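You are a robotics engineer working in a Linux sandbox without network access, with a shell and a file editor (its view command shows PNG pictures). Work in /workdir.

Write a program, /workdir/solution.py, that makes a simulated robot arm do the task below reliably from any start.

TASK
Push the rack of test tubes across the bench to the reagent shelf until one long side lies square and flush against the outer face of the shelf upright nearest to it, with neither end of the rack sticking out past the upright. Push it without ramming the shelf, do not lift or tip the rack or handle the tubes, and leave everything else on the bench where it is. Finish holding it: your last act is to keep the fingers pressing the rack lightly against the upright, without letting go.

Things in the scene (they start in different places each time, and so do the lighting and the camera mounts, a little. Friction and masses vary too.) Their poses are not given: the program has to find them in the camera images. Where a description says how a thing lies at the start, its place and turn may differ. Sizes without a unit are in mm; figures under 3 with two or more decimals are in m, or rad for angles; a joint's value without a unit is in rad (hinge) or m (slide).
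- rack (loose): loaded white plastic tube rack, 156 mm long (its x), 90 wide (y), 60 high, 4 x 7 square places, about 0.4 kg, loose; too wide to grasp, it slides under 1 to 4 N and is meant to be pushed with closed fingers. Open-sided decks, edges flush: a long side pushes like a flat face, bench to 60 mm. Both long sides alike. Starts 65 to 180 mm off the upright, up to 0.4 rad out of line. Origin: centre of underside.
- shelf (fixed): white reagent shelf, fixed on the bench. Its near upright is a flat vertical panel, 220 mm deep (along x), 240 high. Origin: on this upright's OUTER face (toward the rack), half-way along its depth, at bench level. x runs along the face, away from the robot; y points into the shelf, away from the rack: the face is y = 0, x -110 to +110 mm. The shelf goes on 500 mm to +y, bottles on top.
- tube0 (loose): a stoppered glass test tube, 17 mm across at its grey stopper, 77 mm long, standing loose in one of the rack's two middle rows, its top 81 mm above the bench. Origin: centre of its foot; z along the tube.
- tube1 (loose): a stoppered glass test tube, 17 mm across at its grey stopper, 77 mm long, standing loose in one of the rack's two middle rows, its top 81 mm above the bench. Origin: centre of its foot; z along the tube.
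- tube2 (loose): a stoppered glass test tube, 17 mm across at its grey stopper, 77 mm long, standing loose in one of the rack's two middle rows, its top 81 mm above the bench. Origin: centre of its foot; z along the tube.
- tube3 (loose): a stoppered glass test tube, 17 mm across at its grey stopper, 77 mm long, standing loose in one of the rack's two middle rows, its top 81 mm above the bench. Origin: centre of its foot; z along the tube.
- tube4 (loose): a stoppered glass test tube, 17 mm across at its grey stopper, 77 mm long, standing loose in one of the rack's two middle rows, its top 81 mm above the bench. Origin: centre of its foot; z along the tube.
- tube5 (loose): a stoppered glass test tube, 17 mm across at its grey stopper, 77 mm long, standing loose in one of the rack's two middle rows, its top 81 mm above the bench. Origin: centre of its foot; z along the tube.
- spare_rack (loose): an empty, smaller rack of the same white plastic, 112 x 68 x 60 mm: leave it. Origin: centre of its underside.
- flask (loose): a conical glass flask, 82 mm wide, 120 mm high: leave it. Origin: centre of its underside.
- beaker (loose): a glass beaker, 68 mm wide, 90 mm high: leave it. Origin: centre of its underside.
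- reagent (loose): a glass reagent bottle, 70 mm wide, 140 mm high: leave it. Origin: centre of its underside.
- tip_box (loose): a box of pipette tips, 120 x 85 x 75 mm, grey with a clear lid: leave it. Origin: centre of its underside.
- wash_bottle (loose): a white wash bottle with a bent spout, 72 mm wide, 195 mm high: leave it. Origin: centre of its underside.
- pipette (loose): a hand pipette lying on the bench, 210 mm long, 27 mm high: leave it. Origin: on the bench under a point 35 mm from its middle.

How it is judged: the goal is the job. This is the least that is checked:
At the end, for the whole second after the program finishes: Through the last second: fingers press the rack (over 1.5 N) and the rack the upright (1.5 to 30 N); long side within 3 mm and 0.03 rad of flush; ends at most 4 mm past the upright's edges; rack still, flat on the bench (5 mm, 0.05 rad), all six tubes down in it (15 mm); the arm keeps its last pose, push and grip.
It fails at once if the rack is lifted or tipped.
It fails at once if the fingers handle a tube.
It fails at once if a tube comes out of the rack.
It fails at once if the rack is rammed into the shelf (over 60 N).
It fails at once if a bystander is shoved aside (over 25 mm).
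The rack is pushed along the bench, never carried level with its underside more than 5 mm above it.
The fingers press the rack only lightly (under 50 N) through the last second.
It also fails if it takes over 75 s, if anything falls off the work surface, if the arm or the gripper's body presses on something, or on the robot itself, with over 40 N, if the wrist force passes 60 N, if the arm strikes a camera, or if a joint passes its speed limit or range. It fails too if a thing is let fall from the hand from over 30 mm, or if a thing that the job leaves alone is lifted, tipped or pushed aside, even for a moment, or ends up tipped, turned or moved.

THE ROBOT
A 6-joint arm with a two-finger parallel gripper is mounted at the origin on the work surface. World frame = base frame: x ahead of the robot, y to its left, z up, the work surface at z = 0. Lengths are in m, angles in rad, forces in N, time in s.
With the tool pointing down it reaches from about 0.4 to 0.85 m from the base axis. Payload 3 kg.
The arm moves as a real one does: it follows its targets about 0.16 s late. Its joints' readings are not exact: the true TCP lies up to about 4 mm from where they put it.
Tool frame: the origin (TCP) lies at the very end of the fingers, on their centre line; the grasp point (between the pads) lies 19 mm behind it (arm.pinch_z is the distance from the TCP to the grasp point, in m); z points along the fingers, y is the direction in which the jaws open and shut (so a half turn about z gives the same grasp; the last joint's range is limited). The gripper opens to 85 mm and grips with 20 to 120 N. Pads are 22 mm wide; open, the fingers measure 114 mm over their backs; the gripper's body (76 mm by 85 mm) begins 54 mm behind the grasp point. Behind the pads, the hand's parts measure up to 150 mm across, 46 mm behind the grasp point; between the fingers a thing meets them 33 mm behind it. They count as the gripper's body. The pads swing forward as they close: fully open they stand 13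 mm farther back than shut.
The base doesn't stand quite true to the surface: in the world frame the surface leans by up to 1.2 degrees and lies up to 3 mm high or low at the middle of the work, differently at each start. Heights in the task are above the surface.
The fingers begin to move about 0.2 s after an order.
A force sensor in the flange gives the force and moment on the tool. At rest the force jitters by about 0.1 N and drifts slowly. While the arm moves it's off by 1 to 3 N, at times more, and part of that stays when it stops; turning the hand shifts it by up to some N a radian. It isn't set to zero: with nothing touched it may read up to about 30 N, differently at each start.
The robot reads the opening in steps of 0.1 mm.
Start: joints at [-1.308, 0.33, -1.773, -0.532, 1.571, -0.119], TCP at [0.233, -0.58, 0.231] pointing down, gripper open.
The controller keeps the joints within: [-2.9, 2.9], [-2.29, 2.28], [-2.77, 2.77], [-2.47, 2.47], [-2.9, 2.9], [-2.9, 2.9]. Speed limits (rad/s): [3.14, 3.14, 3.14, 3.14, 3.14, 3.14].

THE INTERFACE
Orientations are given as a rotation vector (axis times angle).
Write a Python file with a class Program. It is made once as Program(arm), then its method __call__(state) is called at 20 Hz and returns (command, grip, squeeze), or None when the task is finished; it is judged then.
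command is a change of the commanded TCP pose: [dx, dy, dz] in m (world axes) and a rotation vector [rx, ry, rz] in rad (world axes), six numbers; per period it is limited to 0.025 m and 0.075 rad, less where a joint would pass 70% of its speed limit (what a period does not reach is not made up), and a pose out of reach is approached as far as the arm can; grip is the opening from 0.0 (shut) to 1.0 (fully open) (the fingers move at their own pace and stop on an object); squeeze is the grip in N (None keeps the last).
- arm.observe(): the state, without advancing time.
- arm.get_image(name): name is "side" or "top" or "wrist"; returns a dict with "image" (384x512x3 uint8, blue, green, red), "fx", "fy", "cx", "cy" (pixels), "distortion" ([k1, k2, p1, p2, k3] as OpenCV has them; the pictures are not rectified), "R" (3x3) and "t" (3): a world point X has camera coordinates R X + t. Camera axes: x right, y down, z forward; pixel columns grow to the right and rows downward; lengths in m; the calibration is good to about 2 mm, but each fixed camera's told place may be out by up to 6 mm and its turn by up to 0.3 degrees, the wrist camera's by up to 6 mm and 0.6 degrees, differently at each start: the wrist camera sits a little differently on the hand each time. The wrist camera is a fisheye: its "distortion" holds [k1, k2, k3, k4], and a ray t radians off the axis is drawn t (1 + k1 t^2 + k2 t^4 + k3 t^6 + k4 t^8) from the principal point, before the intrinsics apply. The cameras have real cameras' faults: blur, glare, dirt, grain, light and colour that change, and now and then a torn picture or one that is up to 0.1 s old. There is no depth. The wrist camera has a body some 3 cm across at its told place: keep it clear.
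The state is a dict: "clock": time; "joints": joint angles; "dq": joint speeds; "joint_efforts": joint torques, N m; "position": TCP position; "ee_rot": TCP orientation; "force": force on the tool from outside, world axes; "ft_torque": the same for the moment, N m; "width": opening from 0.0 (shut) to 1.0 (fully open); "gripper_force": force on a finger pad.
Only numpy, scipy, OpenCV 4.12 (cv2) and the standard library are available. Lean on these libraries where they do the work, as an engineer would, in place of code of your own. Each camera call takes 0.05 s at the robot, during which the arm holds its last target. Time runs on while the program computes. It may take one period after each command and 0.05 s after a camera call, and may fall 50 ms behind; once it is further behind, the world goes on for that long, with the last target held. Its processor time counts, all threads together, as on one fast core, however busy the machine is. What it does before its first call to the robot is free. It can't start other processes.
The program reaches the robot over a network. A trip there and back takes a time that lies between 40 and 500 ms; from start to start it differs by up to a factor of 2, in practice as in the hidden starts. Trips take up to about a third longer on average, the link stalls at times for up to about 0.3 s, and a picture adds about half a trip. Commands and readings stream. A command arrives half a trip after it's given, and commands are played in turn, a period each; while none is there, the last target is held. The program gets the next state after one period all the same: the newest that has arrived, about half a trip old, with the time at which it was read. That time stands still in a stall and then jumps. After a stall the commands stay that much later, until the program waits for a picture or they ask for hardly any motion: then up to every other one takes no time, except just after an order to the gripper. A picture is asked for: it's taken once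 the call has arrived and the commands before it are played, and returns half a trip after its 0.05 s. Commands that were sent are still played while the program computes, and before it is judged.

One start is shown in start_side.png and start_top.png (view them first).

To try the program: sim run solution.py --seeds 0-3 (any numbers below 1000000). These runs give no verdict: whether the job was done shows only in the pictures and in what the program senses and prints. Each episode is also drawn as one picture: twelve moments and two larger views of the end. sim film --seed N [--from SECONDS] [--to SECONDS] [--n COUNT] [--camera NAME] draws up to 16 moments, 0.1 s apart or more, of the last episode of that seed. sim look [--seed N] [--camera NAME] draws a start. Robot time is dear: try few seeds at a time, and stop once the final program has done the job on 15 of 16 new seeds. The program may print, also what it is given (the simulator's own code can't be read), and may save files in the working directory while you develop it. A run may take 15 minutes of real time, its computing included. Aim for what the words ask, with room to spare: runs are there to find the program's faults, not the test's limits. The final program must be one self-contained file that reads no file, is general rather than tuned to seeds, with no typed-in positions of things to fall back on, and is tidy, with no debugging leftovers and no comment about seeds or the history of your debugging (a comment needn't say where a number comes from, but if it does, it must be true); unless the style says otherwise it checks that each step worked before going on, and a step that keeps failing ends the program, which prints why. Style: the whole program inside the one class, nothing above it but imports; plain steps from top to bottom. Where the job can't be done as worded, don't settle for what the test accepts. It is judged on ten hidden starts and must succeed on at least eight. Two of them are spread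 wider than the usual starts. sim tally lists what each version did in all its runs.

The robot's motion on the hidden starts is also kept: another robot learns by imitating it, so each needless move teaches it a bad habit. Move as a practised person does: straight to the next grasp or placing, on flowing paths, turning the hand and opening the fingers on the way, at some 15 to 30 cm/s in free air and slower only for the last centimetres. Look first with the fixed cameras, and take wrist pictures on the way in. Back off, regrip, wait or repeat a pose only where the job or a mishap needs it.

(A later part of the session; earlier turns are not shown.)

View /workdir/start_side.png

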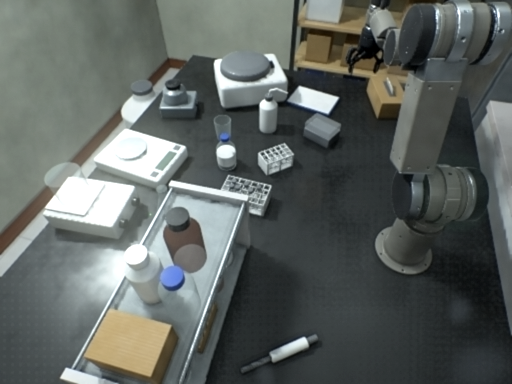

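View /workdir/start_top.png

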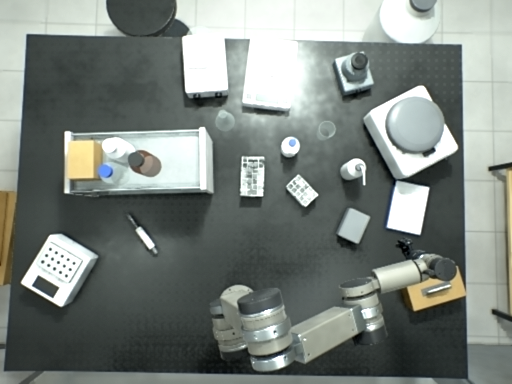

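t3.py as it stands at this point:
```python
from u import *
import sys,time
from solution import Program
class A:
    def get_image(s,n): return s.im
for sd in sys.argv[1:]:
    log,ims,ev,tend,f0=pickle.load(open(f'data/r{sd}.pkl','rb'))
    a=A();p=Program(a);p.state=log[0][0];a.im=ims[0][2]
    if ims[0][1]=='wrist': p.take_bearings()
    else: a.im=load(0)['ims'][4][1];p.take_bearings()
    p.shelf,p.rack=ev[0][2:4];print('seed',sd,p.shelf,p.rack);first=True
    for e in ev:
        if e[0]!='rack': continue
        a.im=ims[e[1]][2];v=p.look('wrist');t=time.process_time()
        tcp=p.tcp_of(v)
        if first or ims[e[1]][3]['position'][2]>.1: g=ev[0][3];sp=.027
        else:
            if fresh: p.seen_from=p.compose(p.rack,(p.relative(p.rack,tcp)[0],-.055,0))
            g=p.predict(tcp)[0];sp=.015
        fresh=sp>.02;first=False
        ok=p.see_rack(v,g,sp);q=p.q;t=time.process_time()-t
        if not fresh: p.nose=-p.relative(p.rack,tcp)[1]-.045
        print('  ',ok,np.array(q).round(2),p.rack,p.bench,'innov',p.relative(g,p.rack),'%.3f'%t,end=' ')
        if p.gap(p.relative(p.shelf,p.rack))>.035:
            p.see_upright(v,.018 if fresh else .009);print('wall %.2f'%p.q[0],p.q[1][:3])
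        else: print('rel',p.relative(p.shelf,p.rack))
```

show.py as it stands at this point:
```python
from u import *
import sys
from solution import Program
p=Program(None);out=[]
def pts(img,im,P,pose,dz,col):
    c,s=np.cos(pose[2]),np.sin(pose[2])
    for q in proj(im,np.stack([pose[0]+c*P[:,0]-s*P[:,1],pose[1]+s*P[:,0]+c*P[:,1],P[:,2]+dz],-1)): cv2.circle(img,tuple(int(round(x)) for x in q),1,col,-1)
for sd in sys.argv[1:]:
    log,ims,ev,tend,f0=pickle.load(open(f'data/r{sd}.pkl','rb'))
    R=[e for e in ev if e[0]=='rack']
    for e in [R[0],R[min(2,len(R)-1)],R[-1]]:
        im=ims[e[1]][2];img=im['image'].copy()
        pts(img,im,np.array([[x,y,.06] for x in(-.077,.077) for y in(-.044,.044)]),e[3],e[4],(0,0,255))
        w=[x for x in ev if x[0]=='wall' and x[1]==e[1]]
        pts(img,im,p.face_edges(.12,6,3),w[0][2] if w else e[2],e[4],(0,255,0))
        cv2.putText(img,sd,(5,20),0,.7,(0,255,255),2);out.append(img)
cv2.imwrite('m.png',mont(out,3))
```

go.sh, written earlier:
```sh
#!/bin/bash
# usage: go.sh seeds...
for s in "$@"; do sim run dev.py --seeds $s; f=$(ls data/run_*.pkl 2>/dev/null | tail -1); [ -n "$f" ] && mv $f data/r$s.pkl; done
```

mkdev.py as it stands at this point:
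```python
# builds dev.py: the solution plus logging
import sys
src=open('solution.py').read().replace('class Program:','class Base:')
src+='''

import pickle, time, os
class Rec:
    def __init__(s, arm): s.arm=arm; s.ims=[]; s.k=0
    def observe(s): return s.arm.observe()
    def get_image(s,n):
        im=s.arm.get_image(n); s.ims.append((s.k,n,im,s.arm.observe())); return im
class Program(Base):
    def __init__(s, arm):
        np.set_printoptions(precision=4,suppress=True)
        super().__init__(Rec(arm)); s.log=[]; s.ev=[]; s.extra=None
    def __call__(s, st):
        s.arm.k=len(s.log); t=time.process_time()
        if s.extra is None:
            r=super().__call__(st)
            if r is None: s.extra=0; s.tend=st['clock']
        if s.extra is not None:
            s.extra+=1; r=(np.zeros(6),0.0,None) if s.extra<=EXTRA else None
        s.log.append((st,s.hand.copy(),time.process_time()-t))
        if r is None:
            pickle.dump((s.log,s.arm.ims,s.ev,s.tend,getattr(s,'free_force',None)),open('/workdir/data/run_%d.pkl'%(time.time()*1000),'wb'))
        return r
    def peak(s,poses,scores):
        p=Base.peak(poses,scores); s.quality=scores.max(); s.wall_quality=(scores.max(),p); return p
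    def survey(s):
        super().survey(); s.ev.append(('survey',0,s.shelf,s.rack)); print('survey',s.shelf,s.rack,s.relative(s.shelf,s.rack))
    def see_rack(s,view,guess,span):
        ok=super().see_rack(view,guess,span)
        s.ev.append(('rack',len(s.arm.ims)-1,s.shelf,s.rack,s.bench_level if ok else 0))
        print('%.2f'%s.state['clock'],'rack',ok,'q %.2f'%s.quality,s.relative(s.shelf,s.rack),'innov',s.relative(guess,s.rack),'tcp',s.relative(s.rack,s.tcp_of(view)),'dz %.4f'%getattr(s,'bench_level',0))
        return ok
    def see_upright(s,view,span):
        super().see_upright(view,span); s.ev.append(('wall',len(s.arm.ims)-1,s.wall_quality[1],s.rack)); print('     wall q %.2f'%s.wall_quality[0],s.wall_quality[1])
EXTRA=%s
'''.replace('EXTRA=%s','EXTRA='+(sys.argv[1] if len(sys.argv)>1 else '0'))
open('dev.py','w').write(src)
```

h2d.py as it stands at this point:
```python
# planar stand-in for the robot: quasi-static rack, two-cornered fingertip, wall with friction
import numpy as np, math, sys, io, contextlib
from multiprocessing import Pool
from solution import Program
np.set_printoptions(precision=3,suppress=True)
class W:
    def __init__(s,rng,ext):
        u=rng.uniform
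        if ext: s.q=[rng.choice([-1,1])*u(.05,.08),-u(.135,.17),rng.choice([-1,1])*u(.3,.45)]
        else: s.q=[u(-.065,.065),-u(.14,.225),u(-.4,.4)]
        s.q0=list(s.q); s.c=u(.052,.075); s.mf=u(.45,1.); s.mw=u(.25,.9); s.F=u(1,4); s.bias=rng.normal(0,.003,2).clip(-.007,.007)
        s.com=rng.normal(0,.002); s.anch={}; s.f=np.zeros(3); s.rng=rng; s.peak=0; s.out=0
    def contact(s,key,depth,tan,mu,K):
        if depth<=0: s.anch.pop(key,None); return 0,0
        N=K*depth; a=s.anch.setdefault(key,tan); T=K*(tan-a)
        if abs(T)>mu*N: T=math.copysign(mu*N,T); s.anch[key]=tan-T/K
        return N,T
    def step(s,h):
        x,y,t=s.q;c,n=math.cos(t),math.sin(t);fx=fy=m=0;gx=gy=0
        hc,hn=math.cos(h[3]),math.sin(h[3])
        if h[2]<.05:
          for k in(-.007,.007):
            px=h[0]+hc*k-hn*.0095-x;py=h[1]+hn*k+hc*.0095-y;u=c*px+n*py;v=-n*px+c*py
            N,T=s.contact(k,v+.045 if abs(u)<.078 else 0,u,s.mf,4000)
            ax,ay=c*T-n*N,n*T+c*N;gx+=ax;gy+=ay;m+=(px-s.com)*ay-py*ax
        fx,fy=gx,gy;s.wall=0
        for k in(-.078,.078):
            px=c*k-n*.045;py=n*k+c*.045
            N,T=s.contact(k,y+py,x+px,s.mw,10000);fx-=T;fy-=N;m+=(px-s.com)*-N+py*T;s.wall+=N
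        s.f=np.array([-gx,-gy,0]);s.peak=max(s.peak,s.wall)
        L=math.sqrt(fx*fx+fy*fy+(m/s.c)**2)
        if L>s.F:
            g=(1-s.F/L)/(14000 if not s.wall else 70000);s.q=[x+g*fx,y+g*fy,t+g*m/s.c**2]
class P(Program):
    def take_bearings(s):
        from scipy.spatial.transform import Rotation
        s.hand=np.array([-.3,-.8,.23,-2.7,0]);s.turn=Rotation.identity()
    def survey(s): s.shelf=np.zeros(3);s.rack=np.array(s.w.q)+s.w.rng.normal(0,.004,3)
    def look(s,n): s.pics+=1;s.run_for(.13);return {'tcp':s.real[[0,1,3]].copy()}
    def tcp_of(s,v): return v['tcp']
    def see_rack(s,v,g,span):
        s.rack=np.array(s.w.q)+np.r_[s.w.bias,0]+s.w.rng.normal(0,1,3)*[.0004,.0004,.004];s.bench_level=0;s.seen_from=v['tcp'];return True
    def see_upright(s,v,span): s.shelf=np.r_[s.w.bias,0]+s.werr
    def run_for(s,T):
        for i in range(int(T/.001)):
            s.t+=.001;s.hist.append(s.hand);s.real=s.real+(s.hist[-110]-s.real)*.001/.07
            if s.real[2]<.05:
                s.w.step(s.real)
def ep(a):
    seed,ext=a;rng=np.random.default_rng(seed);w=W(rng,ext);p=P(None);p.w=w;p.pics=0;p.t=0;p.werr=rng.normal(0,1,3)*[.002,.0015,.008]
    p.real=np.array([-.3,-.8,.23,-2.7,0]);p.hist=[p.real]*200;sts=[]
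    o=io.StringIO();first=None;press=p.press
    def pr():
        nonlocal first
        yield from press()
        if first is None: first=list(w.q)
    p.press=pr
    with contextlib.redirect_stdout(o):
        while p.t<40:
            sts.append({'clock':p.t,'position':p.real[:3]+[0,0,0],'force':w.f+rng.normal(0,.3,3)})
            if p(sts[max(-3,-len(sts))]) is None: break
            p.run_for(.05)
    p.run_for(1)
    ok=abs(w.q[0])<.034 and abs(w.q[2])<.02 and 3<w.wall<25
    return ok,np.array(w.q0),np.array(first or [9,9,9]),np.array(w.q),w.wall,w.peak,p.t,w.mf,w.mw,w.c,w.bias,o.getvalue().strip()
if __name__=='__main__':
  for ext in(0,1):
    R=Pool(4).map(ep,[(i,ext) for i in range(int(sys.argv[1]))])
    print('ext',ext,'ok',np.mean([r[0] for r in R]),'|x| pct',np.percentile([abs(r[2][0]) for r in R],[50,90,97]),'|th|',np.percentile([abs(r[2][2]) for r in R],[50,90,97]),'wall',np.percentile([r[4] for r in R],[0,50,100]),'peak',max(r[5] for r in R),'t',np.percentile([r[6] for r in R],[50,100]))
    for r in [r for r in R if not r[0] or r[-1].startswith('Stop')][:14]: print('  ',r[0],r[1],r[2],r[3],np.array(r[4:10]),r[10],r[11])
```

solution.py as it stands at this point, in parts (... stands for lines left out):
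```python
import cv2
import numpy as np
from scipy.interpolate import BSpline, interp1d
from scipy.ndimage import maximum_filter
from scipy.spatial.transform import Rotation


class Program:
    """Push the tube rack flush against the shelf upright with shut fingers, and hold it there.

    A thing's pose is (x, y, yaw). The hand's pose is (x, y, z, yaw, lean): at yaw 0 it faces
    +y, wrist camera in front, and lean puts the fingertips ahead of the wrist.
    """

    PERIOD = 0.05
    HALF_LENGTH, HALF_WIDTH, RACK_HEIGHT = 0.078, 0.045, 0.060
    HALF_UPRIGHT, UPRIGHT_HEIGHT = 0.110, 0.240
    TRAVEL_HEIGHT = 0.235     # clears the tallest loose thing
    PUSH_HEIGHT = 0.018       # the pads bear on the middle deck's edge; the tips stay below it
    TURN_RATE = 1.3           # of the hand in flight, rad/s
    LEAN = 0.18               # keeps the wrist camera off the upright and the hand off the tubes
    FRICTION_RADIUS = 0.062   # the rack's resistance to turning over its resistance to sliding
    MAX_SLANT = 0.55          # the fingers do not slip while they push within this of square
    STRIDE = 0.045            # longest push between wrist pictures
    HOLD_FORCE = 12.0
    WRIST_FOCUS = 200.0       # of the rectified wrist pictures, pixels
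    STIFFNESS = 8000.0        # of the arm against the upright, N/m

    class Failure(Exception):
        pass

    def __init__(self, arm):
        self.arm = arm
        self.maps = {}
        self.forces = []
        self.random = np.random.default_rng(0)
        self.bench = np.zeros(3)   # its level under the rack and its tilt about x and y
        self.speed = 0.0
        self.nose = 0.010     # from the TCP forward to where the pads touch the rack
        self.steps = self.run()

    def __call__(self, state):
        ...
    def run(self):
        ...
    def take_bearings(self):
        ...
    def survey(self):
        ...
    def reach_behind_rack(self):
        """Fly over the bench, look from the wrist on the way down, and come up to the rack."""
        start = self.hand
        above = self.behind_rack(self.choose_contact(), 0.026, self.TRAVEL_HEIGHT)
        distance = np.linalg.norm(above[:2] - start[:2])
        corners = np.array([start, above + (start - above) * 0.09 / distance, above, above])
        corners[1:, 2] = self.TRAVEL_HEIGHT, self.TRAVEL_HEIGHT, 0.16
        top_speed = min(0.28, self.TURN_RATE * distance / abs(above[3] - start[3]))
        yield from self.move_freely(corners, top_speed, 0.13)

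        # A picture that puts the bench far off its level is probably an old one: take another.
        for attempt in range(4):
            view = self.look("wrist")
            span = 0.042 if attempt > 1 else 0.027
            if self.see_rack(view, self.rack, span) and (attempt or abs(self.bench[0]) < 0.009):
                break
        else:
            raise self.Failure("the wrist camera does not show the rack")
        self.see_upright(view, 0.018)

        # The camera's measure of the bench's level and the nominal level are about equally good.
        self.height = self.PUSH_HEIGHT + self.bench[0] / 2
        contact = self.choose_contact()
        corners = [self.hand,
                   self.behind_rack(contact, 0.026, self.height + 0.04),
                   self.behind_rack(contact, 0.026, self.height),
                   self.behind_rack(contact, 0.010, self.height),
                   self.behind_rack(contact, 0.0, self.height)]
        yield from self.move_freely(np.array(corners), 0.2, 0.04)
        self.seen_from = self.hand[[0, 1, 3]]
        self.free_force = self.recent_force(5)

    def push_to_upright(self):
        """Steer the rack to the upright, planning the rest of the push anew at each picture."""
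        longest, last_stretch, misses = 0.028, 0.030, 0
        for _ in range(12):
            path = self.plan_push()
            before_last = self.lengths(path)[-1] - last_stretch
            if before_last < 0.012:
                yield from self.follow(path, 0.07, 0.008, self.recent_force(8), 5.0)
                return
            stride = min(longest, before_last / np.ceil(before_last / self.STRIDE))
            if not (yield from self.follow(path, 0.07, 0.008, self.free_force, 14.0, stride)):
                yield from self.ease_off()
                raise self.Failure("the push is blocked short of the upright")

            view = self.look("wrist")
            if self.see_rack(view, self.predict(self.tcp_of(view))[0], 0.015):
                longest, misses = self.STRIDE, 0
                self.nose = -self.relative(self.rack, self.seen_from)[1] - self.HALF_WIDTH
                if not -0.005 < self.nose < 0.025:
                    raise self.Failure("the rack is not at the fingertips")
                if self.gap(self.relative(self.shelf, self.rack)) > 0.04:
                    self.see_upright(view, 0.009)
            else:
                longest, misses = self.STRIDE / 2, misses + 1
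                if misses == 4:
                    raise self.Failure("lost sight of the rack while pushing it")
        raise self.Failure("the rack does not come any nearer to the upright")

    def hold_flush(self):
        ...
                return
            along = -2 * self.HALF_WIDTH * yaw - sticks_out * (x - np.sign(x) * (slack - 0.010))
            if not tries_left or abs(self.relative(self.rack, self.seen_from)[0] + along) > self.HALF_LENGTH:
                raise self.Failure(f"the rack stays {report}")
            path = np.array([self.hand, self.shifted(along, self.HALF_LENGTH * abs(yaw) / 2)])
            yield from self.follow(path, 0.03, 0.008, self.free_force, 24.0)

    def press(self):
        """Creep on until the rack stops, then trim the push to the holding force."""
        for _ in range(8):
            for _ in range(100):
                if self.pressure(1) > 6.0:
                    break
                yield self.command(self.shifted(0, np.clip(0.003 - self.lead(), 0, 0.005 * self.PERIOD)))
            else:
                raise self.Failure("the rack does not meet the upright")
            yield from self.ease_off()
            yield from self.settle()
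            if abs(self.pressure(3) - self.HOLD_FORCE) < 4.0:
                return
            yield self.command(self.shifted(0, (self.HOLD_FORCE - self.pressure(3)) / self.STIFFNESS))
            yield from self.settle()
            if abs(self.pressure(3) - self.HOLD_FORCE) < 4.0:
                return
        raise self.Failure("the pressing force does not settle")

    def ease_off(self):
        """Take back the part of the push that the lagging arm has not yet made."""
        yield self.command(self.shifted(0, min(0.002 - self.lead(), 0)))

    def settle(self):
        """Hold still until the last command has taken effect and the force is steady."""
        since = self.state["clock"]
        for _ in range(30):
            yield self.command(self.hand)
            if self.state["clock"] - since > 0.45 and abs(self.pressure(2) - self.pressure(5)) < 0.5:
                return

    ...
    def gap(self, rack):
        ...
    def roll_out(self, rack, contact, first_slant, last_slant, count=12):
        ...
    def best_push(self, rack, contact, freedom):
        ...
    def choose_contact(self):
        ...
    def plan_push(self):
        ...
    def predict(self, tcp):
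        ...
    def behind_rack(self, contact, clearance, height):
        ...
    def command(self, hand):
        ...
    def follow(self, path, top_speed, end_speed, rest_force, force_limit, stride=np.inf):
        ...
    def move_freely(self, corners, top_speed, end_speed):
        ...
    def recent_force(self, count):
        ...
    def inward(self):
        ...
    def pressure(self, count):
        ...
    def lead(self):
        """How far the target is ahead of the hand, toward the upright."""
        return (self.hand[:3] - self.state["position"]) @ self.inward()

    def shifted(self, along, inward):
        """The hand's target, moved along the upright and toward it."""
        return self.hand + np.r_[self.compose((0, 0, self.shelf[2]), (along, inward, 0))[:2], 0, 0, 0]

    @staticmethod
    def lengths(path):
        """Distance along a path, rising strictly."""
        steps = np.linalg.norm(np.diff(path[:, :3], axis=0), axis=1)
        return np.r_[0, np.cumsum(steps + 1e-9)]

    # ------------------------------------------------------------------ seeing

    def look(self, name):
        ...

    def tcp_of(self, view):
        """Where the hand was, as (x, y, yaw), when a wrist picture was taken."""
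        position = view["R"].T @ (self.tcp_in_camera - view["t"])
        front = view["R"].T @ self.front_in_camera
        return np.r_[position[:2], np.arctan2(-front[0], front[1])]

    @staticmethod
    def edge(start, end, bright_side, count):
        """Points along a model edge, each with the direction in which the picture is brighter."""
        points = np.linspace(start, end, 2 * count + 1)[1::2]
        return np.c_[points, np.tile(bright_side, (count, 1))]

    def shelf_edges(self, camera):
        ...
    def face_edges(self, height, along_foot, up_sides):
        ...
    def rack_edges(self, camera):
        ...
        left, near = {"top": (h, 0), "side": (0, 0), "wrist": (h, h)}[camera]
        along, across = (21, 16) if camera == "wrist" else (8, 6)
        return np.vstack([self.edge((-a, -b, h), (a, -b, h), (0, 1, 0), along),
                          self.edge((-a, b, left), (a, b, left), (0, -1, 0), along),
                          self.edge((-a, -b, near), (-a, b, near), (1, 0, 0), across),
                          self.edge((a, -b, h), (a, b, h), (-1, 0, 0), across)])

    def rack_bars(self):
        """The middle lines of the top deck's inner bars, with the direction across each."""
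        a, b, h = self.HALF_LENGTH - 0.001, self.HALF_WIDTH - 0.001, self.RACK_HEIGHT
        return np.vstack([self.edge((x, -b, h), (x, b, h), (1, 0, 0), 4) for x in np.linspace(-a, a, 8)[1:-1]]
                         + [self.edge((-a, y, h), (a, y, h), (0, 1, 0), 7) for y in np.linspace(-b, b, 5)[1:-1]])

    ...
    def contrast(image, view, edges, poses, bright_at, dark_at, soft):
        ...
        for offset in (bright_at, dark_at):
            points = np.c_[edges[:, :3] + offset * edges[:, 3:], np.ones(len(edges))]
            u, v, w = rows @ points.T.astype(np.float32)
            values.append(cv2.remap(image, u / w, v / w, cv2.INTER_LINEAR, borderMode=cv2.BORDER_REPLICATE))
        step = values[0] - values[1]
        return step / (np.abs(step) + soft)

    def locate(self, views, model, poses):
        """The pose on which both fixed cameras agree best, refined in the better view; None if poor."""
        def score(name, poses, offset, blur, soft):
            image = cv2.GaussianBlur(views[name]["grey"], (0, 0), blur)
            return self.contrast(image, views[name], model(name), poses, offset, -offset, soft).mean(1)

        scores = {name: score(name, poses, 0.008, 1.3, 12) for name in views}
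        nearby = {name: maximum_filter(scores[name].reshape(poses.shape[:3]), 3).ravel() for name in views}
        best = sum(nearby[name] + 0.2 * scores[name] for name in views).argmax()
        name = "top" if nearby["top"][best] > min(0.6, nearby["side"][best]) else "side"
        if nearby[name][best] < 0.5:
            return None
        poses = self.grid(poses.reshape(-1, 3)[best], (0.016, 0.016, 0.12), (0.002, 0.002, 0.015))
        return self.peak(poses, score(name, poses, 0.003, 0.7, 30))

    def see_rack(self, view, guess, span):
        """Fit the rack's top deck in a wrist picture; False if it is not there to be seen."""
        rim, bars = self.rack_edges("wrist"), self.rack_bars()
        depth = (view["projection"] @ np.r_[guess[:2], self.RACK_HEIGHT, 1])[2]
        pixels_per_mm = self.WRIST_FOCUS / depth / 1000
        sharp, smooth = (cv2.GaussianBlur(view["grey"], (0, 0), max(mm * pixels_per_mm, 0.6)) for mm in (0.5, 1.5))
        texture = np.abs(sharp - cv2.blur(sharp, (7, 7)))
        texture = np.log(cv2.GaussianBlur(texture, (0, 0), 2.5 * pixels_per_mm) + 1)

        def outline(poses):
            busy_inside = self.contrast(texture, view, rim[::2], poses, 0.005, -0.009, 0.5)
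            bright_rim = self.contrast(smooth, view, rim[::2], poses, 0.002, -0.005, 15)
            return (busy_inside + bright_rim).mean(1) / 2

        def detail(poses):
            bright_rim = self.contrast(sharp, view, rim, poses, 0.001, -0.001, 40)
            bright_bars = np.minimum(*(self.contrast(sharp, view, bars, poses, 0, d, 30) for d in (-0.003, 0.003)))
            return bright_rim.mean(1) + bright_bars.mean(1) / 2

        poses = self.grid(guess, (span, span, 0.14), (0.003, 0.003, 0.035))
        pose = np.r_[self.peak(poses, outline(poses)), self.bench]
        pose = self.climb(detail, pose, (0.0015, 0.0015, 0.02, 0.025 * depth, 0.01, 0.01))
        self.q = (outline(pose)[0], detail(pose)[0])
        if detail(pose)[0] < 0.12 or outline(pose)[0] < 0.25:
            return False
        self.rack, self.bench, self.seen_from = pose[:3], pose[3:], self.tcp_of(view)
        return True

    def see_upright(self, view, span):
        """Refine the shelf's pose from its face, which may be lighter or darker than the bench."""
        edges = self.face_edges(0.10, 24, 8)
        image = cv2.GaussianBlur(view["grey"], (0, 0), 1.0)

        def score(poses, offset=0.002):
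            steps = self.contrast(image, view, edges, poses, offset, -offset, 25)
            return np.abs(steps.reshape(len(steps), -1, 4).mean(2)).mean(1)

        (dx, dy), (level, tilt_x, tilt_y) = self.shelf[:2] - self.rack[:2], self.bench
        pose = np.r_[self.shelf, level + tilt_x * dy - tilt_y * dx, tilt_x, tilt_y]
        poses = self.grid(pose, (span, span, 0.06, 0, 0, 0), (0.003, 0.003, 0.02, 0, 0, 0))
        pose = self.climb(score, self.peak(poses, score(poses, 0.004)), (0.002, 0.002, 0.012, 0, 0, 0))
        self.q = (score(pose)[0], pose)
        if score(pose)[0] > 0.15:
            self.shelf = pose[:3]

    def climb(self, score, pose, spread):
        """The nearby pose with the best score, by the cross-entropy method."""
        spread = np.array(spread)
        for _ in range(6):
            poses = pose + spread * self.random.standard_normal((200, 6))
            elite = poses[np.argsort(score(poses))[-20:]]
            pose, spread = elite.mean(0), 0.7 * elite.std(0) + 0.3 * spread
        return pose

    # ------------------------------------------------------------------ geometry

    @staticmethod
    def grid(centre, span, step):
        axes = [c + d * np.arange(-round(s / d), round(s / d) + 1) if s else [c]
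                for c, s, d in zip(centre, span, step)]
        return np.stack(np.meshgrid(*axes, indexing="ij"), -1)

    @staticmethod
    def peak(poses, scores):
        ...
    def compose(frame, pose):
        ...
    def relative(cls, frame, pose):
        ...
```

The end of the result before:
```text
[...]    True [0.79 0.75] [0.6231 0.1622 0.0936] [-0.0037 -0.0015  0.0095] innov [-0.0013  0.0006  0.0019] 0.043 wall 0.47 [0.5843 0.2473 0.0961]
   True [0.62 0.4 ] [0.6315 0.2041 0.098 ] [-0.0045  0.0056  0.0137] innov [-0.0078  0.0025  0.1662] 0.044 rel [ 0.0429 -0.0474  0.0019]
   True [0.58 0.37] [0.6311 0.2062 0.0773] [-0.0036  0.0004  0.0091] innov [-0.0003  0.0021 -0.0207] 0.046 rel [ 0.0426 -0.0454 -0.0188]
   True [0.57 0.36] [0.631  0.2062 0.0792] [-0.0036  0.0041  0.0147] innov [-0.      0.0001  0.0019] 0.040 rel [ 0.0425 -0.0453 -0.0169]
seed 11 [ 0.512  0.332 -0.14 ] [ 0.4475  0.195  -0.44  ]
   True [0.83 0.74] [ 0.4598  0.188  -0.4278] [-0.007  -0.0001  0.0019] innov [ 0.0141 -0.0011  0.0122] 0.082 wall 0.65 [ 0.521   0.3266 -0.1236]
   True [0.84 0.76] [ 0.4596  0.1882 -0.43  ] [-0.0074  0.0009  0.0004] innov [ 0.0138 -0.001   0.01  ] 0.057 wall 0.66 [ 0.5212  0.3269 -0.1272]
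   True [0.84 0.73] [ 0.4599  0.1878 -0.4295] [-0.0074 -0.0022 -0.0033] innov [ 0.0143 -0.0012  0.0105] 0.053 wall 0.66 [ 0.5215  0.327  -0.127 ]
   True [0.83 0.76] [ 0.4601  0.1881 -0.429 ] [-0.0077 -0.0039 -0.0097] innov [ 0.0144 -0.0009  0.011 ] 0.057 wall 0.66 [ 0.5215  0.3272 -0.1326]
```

```bash
cd /workdir; python3 - <<'E'
s=open('solution.py').read()
a=s.index("    @staticmethod\n    def contrast("); b=s.index("    def locate(")
s=s[:a]+'''    @staticmethod
    def project(view, points, poses):
        """Columns and rows of model points, for poses (x, y, yaw) or (x, y, yaw, z, tilt about x, tilt about y)."""
        poses = poses.reshape(-1, poses.shape[-1])
        poses = np.c_[poses, np.zeros((len(poses), 6 - poses.shape[1]))]
        place = np.zeros((len(poses), 4, 4), np.float32)
        place[:, :3, :3] = Rotation.from_euler("zxy", poses[:, [2, 4, 5]]).as_matrix()
        place[:, :3, 3], place[:, 3, 3] = poses[:, [0, 1, 3]], 1
        rows = np.tensordot(view["projection"].astype(np.float32), place, (1, 1))
        u, v, w = rows @ np.c_[points, np.ones(len(points))].T.astype(np.float32)
        return u / w, v / w

    def contrast(self, image, view, edges, poses, bright_at, dark_at, soft):
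        """From -1 to 1, for each pose and edge point: how the image differs between two offsets from the edge."""
        bright, dark = (cv2.remap(image, *self.project(view, edges[:, :3] + offset * edges[:, 3:], poses),
                                  cv2.INTER_LINEAR, borderMode=cv2.BORDER_REPLICATE)
                        for offset in (bright_at, dark_at))
        return (bright - dark) / (np.abs(bright - dark) + soft)

'''+s[b:]
a=s.index("    def see_rack("); b=s.index("    # ------------------------------------------------------------------ geometry")
s=s[:a]+'''    def see_rack(self, view, guess, span):
        """Fit the rim of the rack's top deck in a wrist picture; False if it is not there to be seen."""
        rim, grey = self.rack_edges("wrist"), view["grey"]
        pixels_per_mm = self.WRIST_FOCUS / (view["projection"] @ np.r_[guess[:2], self.RACK_HEIGHT, 1])[2] / 1000
        sharp, smooth = (cv2.GaussianBlur(grey, (0, 0), max(mm * pixels_per_mm, 0.6)) for mm in (0.5, 1.5))
        texture = np.log1p(cv2.GaussianBlur(np.abs(sharp - cv2.blur(sharp, (7, 7))), (0, 0), 2.5 * pixels_per_mm))

        def score(poses):
            busy_inside = self.contrast(texture, view, rim[::2], poses, 0.005, -0.009, 0.5)
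            bright_rim = self.contrast(smooth, view, rim[::2], poses, 0.002, -0.005, 15)
            return (busy_inside + bright_rim).mean(1) / 2

        poses = self.grid(guess, (span, span, 0.14), (0.003, 0.003, 0.035))
        pose = np.r_[self.peak(poses, score(poses)), self.bench]
        pose, found = self.snap(sharp, view, rim, pose, (0.01, 0.01, 0.1, 0.01, 0.01, 0.01), either_way=False)
        self.q = (score(pose)[0], found)
        if score(pose)[0] < 0.35 or found < 0.45:
            return False
        self.rack, self.bench, self.seen_from = pose[:3], pose[3:], self.tcp_of(view)
        return True

    def see_upright(self, view, span):
        """Refine the shelf's pose from its face, which may be lighter or darker than the bench."""
        edges = self.face_edges(0.10, 32, 12)
        image = cv2.GaussianBlur(view["grey"], (0, 0), 1.0)
        (dx, dy), (level, tilt_x, tilt_y) = self.shelf[:2] - self.rack[:2], self.bench
        pose = np.r_[self.shelf, level + tilt_x * dy - tilt_y * dx, tilt_x, tilt_y]
        poses = self.grid(pose, (span, span, 0.06, 0, 0, 0), (0.003, 0.003, 0.02, 0, 0, 0))
        steps = self.contrast(image, view, edges, poses, 0.003, -0.003, 25)
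        pose = self.peak(poses, np.abs(steps.reshape(len(steps), -1, 4).mean(2)).mean(1))
        pose, found = self.snap(image, view, edges, pose, (0.01, 0.01, 0.1, 0.001, 0.003, 0.003), either_way=True)
        self.q = (found, pose)
        if found > 0.45:
            self.shelf = pose[:3]

    def snap(self, image, view, edges, start, doubt, either_way):
        """Least-squares fit of model edges to the steepest steps near them; also the share that fit."""
        pose, points, across = start, edges[:, :3], edges[:, 3:]
        for reach in (0.005, 0.002):
            offsets = np.linspace(-reach, reach, 25)
            probes = np.vstack([np.c_[points + offset * across, across] for offset in offsets])
            steps = self.contrast(image, view, probes, pose, 0.0006, -0.0006, 40).reshape(len(offsets), -1)
            steps = np.abs(steps) if either_way else steps
            weight = np.clip(steps.max(0) / 0.15, 0, 1)
            seen = np.vstack(self.project(view, points + offsets[steps.argmax(0), None] * across, pose))
            on_edge = np.vstack(self.project(view, points, pose))
            normal = np.vstack(self.project(view, points + 0.001 * across, pose)) - on_edge
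            normal /= (normal ** 2).sum(0)

            def errors(change):
                in_mm = ((np.vstack(self.project(view, points, start + change * doubt)) - seen) * normal).sum(0)
                return np.r_[weight * in_mm / 0.4, change]

            fit = least_squares(errors, (pose - start) / doubt, loss="cauchy", max_nfev=8,
                                jac=lambda change: approx_fprime(change, errors, 0.05))
            pose = start + fit.x * doubt
        return pose, np.mean((np.abs(fit.fun[:-6]) < 2 * weight) & (weight > 0.2))

'''+s[b:]
a=s.index("    def rack_bars("); b=s.index("    @staticmethod\n    def project(")
s=s[:a]+s[b:]
s=s.replace("        self.random = np.random.default_rng(0)\n","")
s=s.replace("from scipy.spatial","from scipy.optimize import approx_fprime, least_squares\nfrom scipy.spatial")
open('solution.py','w').write(s)
E
sed -i 's/print(.wall %.2f.%p.q\[0\],p.q\[1\]\[:3\])/print("wall %.2f"%p.q[0],p.q[1])/' t3.py
OMP_NUM_THREADS=1 OPENBLAS_NUM_THREADS=1 python3 t3.py 3 0 6 9 11
```

```text
seed 3 [0.498 0.216 0.085] [ 0.5547 -0.0018 -0.245 ]
   True [0.85 0.95] [ 0.5534 -0.0016 -0.2397] [ 0.004  -0.0041 -0.0461] innov [-0.0014 -0.0001  0.0053] 0.070 wall 0.91 [ 0.4964  0.2145  0.0937  0.0016 -0.0042 -0.0191]
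   True [0.85 1.  ] [ 0.5531  0.014  -0.2014] [ 0.0006  0.0039 -0.0227] innov [-0.0015 -0.0006 -0.0096] 0.049 wall 0.66 [ 0.4967  0.2157  0.0892  0.0004  0.0039 -0.0221]
   True [0.85 1.  ] [ 0.5525  0.0407 -0.1253] [ 0.0007  0.0032 -0.0226] innov [ 0.0003 -0.0002  0.0024] 0.044 wall 0.71 [ 0.4965  0.2159  0.0908  0.0001  0.0033 -0.0221]
   True [0.85 1.  ] [ 0.5493  0.0676 -0.0585] [ 0.0008  0.0033 -0.0202] innov [ 0.0004 -0.0004  0.0039] 0.042 wall 0.77 [ 0.4976  0.2163  0.0939  0.      0.0034 -0.02  ]
   True [0.84 1.  ] [0.5448 0.0945 0.0158] [ 0.0008  0.0053 -0.0232] innov [0.0002 0.0002 0.0075] 0.041 wall 0.75 [ 0.4981  0.216   0.0933  0.0003  0.0053 -0.0223]
   True [0.83 1.  ] [0.5374 0.1207 0.0557] [ 0.0009  0.0022 -0.0227] innov [ 0.0011 -0.0004  0.0021] 0.035 wall 0.91 [ 0.4983  0.2164  0.0939 -0.      0.0023 -0.0227]
   True [0.81 1.  ] [0.5261 0.1497 0.0894] [ 0.0006  0.005  -0.0204] innov [-0.0003  0.      0.0073] 0.034 rel [ 0.0214 -0.069  -0.0045]
   True [0.7  0.82] [0.5163 0.1723 0.0966] [ 0.0004 -0.0022 -0.0176] innov [ 0.0003 -0.0006 -0.0074] 0.033 rel [ 0.0138 -0.0455  0.0027]
seed 0 [ 0.558  0.216 -0.155] [0.5764 0.0636 0.03  ]
   True [0.83 0.89] [0.5694 0.0536 0.0476] [ 0.0073  0.0049 -0.0029] innov [-0.0073 -0.0098  0.0176] 0.058 wall 0.89 [ 0.5519  0.206  -0.1441  0.0053  0.0048 -0.003 ]
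   True [0.81 0.95] [0.569  0.0652 0.0288] [ 0.0043  0.0064 -0.0033] innov [-0.0001 -0.005  -0.0171] 0.053 wall 0.66 [ 0.5468  0.2086 -0.1429  0.0043  0.0064 -0.0036]
   True [0.8  0.96] [ 0.5657  0.0929 -0.0025] [ 0.0045  0.0065 -0.0008] innov [-0.0001 -0.0001  0.0044] 0.043 wall 0.84 [ 0.5537  0.2067 -0.1343  0.005   0.0062 -0.001 ]
   True [0.78 0.99] [ 0.5632  0.1202 -0.0378] [0.0048 0.0051 0.0001] innov [-0.     -0.0001  0.002 ] 0.028 rel [ 0.0211 -0.0844  0.0966]
   True [0.69 0.81] [ 0.5618  0.1597 -0.1354] [0.0045 0.006  0.0168] innov [ 0.0012 -0.0007 -0.0329] 0.035 rel [ 0.0144 -0.0455 -0.0011]
seed 6 [ 0.524  0.242 -0.045] [ 0.5745  0.0673 -0.165 ]
   True [0.8  0.88] [ 0.5762  0.0642 -0.1617] [ 0.0062 -0.0057  0.0046] innov [ 0.0022 -0.0028  0.0033] 0.084 wall 0.88 [ 0.521   0.2368 -0.0258  0.0062 -0.0057  0.0167]
   True [0.77 0.96] [ 0.5751  0.0783 -0.1147] [0.0044 0.0029 0.0127] innov [-0.0005 -0.0013 -0.0155] 0.036 wall 0.79 [ 0.522   0.2378 -0.0228  0.0057  0.0029  0.0187]
   True [0.78 0.99] [ 0.5649  0.1163 -0.0766] [0.0046 0.001  0.0127] innov [ 0.0031 -0.0006 -0.0016] 0.040 wall 0.79 [ 0.5228  0.2386 -0.0248  0.0053  0.001   0.013 ]
   True [0.77 0.97] [ 0.5513  0.1584 -0.0285] [0.0049 0.0013 0.0141] innov [0.0001 0.0001 0.006 ] 0.040 rel [ 0.0305 -0.0795 -0.0037]
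   True [0.6  0.85] [ 0.5346  0.1936 -0.028 ] [0.0045 0.0004 0.0298] innov [-0.0004 -0.0011  0.0064] 0.040 rel [ 0.0129 -0.0447 -0.0031]
seed 9 [0.586 0.25  0.055] [0.6298 0.108  0.4   ]
   True [0.83 0.91] [0.6219 0.1028 0.4274] [-0.0008  0.0049 -0.    ] innov [-0.0092 -0.0017  0.0274] 0.072 wall 0.82 [ 0.5816  0.248   0.0902 -0.0026  0.0049  0.0142]
   True [0.8 1. ] [0.619  0.114  0.3367] [-0.003  -0.0003  0.0125] innov [-0.0023 -0.0014 -0.001 ] 0.041 wall 0.82 [ 0.582   0.2475  0.0847 -0.0025 -0.0006  0.0128]
   True [0.79 1.  ] [0.6191 0.1398 0.1948] [-0.0033 -0.0016  0.0135] innov [-0.0012  0.0009 -0.0009] 0.037 wall 0.82 [ 0.5829  0.2472  0.0887 -0.0028 -0.002   0.0135]
   True [0.78 1.  ] [0.6229 0.1623 0.0952] [-0.0036 -0.0008  0.0128] innov [-0.0014  0.0007  0.0037] 0.039 wall 0.86 [ 0.5834  0.247   0.0914 -0.0033 -0.001   0.0129]
   True [0.61 0.68] [0.6314 0.205  0.0992] [-0.0044  0.0014 -0.0108] innov [-0.0078  0.0032  0.1648] 0.042 rel [ 0.0439 -0.0461  0.0079]
   True [0.62 0.64] [0.6315 0.205  0.0997] [-0.0045  0.0017 -0.0154] innov [ 0.0001 -0.0001  0.0005] 0.034 rel [ 0.044  -0.0462  0.0084]
   True [0.61 0.64] [0.6315 0.205  0.0999] [-0.0046  0.0017 -0.019 ] innov [ 0.     -0.      0.0002] 0.035 rel [ 0.044  -0.0462  0.0085]
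seed 11 [ 0.512  0.332 -0.14 ] [ 0.4475  0.195  -0.44  ]
   True [0.83 0.84] [ 0.4602  0.1879 -0.4237] [-0.0066  0.0007 -0.0043] innov [ 0.0145 -0.001   0.0163] 0.055 wall 0.98 [ 0.5215  0.3275 -0.1351 -0.0097  0.0006 -0.016 ]
   True [0.84 0.97] [ 0.4615  0.1874 -0.4355] [-0.0067 -0.0175 -0.0419] innov [ 0.0159 -0.0009  0.0045] 0.073 wall 0.89 [ 0.522   0.3268 -0.1432 -0.0085 -0.0173 -0.0261]
   True [0.84 0.93] [ 0.4606  0.1876 -0.4297] [-0.0073 -0.0124 -0.0193] innov [ 0.0151 -0.0011  0.0103] 0.067 wall 1.00 [ 0.5216  0.3275 -0.1379 -0.0092 -0.0124 -0.0185]
   True [0.83 0.97] [ 0.4608  0.1876 -0.4347] [-0.0072 -0.0156 -0.0265] innov [ 0.0153 -0.001   0.0053] 0.058 wall 1.00 [ 0.5213  0.327  -0.1314 -0.008  -0.0156 -0.006 ]
```

```bash
cd /workdir; python3 - <<'E'
s=open('solution.py').read()
a=s.index("    def press("); b=s.index("    def settle(")
s=s[:a]+'''    def press(self):
        """Creep on until the rack stops and the fingers press it lightly and steadily."""
        least, most = self.HOLD_FORCE
        for _ in range(6):
            for _ in range(100):
                if self.pressure(1) > least:
                    break
                yield self.command(self.shifted(0, np.clip(0.005 - self.lead(), 0, 0.005 * self.PERIOD)))
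            else:
                raise self.Failure("the rack does not meet the upright")
            yield from self.settle()
            if self.pressure(3) > most:
                yield self.command(self.shifted(0, ((least + most) / 2 - self.pressure(3)) / self.STIFFNESS))
                yield from self.settle()
            if least < self.pressure(3) < most:
                return
        raise self.Failure("the pressing force does not settle")

'''+s[b:]
s=s.replace("                yield from self.ease_off()\n","                yield self.command(self.shifted(0, -self.lead()))\n")
s=s.replace("HOLD_FORCE = 12.0","HOLD_FORCE = (8.0, 20.0)  # the least and the most that will do").replace("STIFFNESS = 8000.0","STIFFNESS = 6000.0")
s=s.replace("PUSH_HEIGHT = 0.018 ","PUSH_HEIGHT = 0.017 ")
s=s.replace("0.028, 0.030, 0\n","0.028, 0.036, 0\n")
s=s.replace("""> 0.04:
                    self.see_upright(view, 0.009)""","""> 0.038:
                    self.see_upright(view, 0.006)""")
s=s.replace("""        pose, found = self.snap(sharp, view, rim, pose, (0.01, 0.01, 0.1, 0.01, 0.01, 0.01), either_way=False)""",
"""        tilt = 0.01 if pixels_per_mm > 1.2 else 0.0     # the tilt can be measured only from close by
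        pose, found = self.snap(sharp, view, rim, pose, (0.01, 0.01, 0.1, 0.01, tilt, tilt), either_way=False)""")
s=s.replace("(0.01, 0.01, 0.1, 0.001, 0.003, 0.003)","(0.01, 0.01, 0.1, 0, 0, 0)")
s=s.replace("            self.shelf = pose[:3]\n","            self.shelf_fits.append(pose[:3])\n            self.shelf = np.median(self.shelf_fits[-3:], axis=0)\n")
s=s.replace("        self.speed = 0.0\n","        self.shelf_fits = []\n        self.speed = 0.0\n")
s=s.replace("pose, points, across = start, edges[:, :3], edges[:, 3:]","pose, change, points, across = start, np.zeros(6), edges[:, :3], edges[:, 3:]")
s=s.replace("errors, (pose - start) / doubt,","errors, change,").replace("pose = start + fit.x * doubt","pose, change = start + fit.x * doubt, fit.x")
s=s.replace("abs(self.bench[0]) < 0.009","abs(self.bench[0]) < 0.011").replace("self.bench[0] / 2","np.clip(self.bench[0] / 2, -0.005, 0.005)")
open('solution.py','w').write(s)
import re
d=open('mkdev.py').read()
d=d.replace("src=open('solution.py').read()","src=open('solution.py').read().replace('        if score(pose)[0] <','        self.q=(score(pose)[0],found)\\n        if score(pose)[0] <').replace('        if found >','        self.wall_quality=(found,pose)\\n        if found >')")
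d=re.sub(r"    def peak.*\n.*\n","",d)
d=d.replace("s.bench_level if ok","s.bench[0] if ok").replace("'q %.2f'%s.quality","'q %.2f %.2f'%s.q").replace("'dz %.4f'%getattr(s,'bench_level',0)","'bench',s.bench").replace("s.wall_quality[0],s.wall_quality[1])","s.wall_quality[0],s.wall_quality[1][:3])")
open('mkdev.py','w').write(d)
s=re.sub(r"        self\.q = .*\n","",s);open('solution.py','w').write(s)
E
sed -i 's/s.bench_level=0;//' h2d.py; OMP_NUM_THREADS=1 OPENBLAS_NUM_THREADS=1 python3 h2d.py 200 | grep ^ext; python3 mkdev.py 20; ./go.sh 0 9 11 5 && python3 show.py 0 9 11 5
```

View /workdir/m.png

```text
ext 0 ok 0.98 |x| pct [0.006 0.016 0.02 ] |th| [0.002 0.007 0.017] wall [ 6.082 13.226 18.753] peak 20.853615615053222 t [ 9.55 11.31]
ext 1 ok 0.915 |x| pct [0.016 0.036 0.041] |th| [0.003 0.023 0.043] wall [ 6.467 13.861 19.601] peak 21.993430756491044 t [ 9.6  15.74]
seed 0: ran (11.66 s, 0.49 s of it while the program computed)
  peaks (forces smoothed over 0.04 s; joint_speed as a share of its limit): {'wrist_N': 15.18, 'joint_speed': 0.25}
  printed:
    survey [ 0.558  0.216 -0.155] [0.5764 0.0636 0.03  ] [ 0.0417 -0.1477  0.185 ]
    3.71 rack True q 0.83 0.89 [ 0.0362 -0.1589  0.2025] innov [-0.0074 -0.01    0.0175] tcp [ 0.0104 -0.0764 -0.0331] bench [0.0072 0.     0.    ]
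         wall q 0.73 [ 0.5517  0.205  -0.1399]
    5.44 rack True q 0.81 0.95 [ 0.0369 -0.1363  0.1671] innov [ 0.0033 -0.0046  0.0055] tcp [-0.0019 -0.0504 -0.0059] bench [ 0.0043  0.0036 -0.0007]
         wall q 0.71 [ 0.5528  0.2072 -0.1407]
    5.93 rack True q 0.79 0.95 [ 0.0308 -0.1139  0.139 ] innov [-0.0001 -0.0002  0.0054] tcp [-0.002  -0.0502 -0.0068] bench [ 0.0044  0.0034 -0.0018]
         wall q 0.59 [ 0.5598  0.2065 -0.1415]
    6.42 rack True q 0.78 0.92 [ 0.0254 -0.0907  0.1065] innov [-0.0001  0.      0.0022] tcp [-0.002  -0.0502 -0.0055] bench [ 0.0048  0.0052 -0.004 ]
    9.15 rack True q 0.69 0.82 [ 0.0148 -0.045   0.0074] innov [-0.0007 -0.0035  0.0043] tcp [-0.0027 -0.0495 -0.0106] bench [0.0046 0.0047 0.0126]
    Holding the rack flush with 12 N, +15 mm off centre, +0.007 rad off square
seed 0 drawn, picture: /workdir/pics/film_20_0.png
1 run
seed 9: ran (11.46 s, 0.28 s of it while the program computed)
  peaks (forces smoothed over 0.04 s; joint_speed as a share of its limit): {'wrist_N': 15.06, 'joint_speed': 0.25}
  printed:
    survey [0.586 0.25  0.055] [0.6298 0.108  0.4   ] [ 0.0359 -0.1442  0.345 ]
    3.74 rack True q 0.83 0.89 [ 0.0278 -0.1492  0.3711] innov [-0.0093 -0.002   0.0261] tcp [-0.0102 -0.0843 -0.0666] bench [-0.001  0.     0.   ]
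         wall q 0.82 [0.5822 0.2471 0.0843]
    5.60 rack True q 0.81 1.00 [ 0.0223 -0.133   0.2969] innov [ 0.0007 -0.0009  0.0108] tcp [-0.0114 -0.054  -0.0038] bench [-0.0031  0.0002  0.0123]
         wall q 0.84 [0.5821 0.2471 0.0869]
    6.11 rack True q 0.80 1.00 [ 0.0165 -0.1123  0.2281] innov [ 0.0002  0.0004 -0.0045] tcp [-0.0114 -0.0545  0.0003] bench [-0.0032  0.0001  0.0154]
         wall q 0.86 [0.5824 0.2468 0.0915]
    6.62 rack True q 0.78 1.00 [ 0.0119 -0.0921  0.16  ] innov [ 0.     -0.0001 -0.0001] tcp [-0.0114 -0.0544  0.0001] bench [-0.0033 -0.0012  0.0148]
    8.93 rack True q 0.58 0.65 [ 0.007  -0.0466  0.0011] innov [ 0.001  -0.0033 -0.0019] tcp [-0.0118 -0.0532 -0.0034] bench [-0.0039 -0.0133  0.0191]
    Holding the rack flush with 14 N, +7 mm off centre, +0.001 rad off square
seed 9 drawn, picture: /workdir/pics/film_21_9.png
1 run
seed 11: ran (16.15 s, 0.38 s of it while the program computed)
  peaks (forces smoothed over 0.04 s; joint_speed as a share of its limit): {'wrist_N': 29.12, 'joint_speed': 0.36}
  printed:
    survey [ 0.512  0.332 -0.14 ] [ 0.4475  0.195  -0.44  ] [-0.0448 -0.1446 -0.3   ]
    3.76 rack True q 0.83 0.89 [-0.0315 -0.1499 -0.2878] innov [ 0.0143 -0.0011  0.0122] tcp [-0.0116 -0.0845 -0.0274] bench [-0.007  0.     0.   ]
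         wall q 0.80 [ 0.5209  0.3261 -0.1276]
    5.61 rack True q 0.83 1.00 [-0.0406 -0.1378 -0.2757] innov [-0.0015 -0.0058 -0.0012] tcp [ 0.0033 -0.0491  0.0046] bench [-0.0087 -0.0115 -0.0221]
         wall q 0.84 [ 0.5206  0.3275 -0.142 ]
    6.17 rack True q 0.83 1.00 [-0.0285 -0.1109 -0.1782] innov [-0.0007  0.0003  0.0095] tcp [ 0.0035 -0.0495 -0.0097] bench [-0.0089 -0.0123 -0.0223]
         wall q 0.96 [ 0.5213  0.3277 -0.1378]
    6.66 rack True q 0.82 1.00 [-0.0217 -0.0887 -0.1167] innov [-0.0001  0.      0.0016] tcp [ 0.0036 -0.0495 -0.006 ] bench [-0.0088 -0.0107 -0.0234]
    13.60 rack True q 0.44 0.61 [-0.0125 -0.0387  0.0022] innov [-0.0002  0.0106  0.0063] tcp [ 0.0043 -0.0554  0.006 ] bench [-0.0095 -0.0114 -0.0256]
    Holding the rack flush with 12 N, -13 mm off centre, +0.002 rad off square
seed 11 drawn, picture: /workdir/pics/film_22_11.png
1 run
seed 5: ran (12.14 s, 0.41 s of it while the program computed)
  peaks (forces smoothed over 0.04 s; joint_speed as a share of its limit): {'wrist_N': 16.72, 'joint_speed': 0.24}
  printed:
    survey [ 0.612  0.3   -0.1  ] [ 0.5465  0.1118 -0.445 ] [-0.0464 -0.1938 -0.345 ]
    3.62 rack True q 0.84 0.84 [-0.0403 -0.1931 -0.3225] innov [0.0055 0.0027 0.0225] tcp [-0.0034 -0.0925 -0.049 ] bench [0.0017 0.     0.    ]
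         wall q 0.93 [ 0.6174  0.3022 -0.0618]
    5.46 rack True q 0.79 1.00 [-0.0451 -0.1763 -0.3157] innov [-0.0016  0.0037  0.0012] tcp [ 0.0032 -0.0587 -0.0101] bench [-0.0013  0.0084 -0.0067]
         wall q 0.70 [ 0.6167  0.3036 -0.0681]
    6.04 rack True q 0.81 1.00 [-0.0326 -0.1493 -0.2459] innov [-0.0002 -0.      0.0015] tcp [ 0.0034 -0.0587 -0.0041] bench [-0.0008  0.012  -0.0113]
         wall q 0.77 [ 0.6165  0.3028 -0.0711]
    6.62 rack True q 0.82 1.00 [-0.0224 -0.1201 -0.175 ] innov [-0.0002 -0.      0.0047] tcp [ 0.0034 -0.0586 -0.0056] bench [-0.0005  0.0141 -0.0083]
         wall q 0.77 [ 0.6168  0.3029 -0.0667]
    7.21 rack True q 0.80 1.00 [-0.0147 -0.0905 -0.1039] innov [-0.0002 -0.      0.0041] tcp [ 0.0034 -0.0586 -0.0049] bench [ 0.0001  0.0173 -0.0084]
    9.65 rack True q 0.59 0.72 [-0.0074 -0.0457  0.0059] innov [-0.0006 -0.003   0.01  ] tcp [ 0.0039 -0.0574 -0.006 ] bench [0.0002 0.0125 0.01  ]
    Holding the rack flush with 15 N, -7 mm off centre, +0.006 rad off square
seed 5 drawn, picture: /workdir/pics/film_23_5.png
1 run
```

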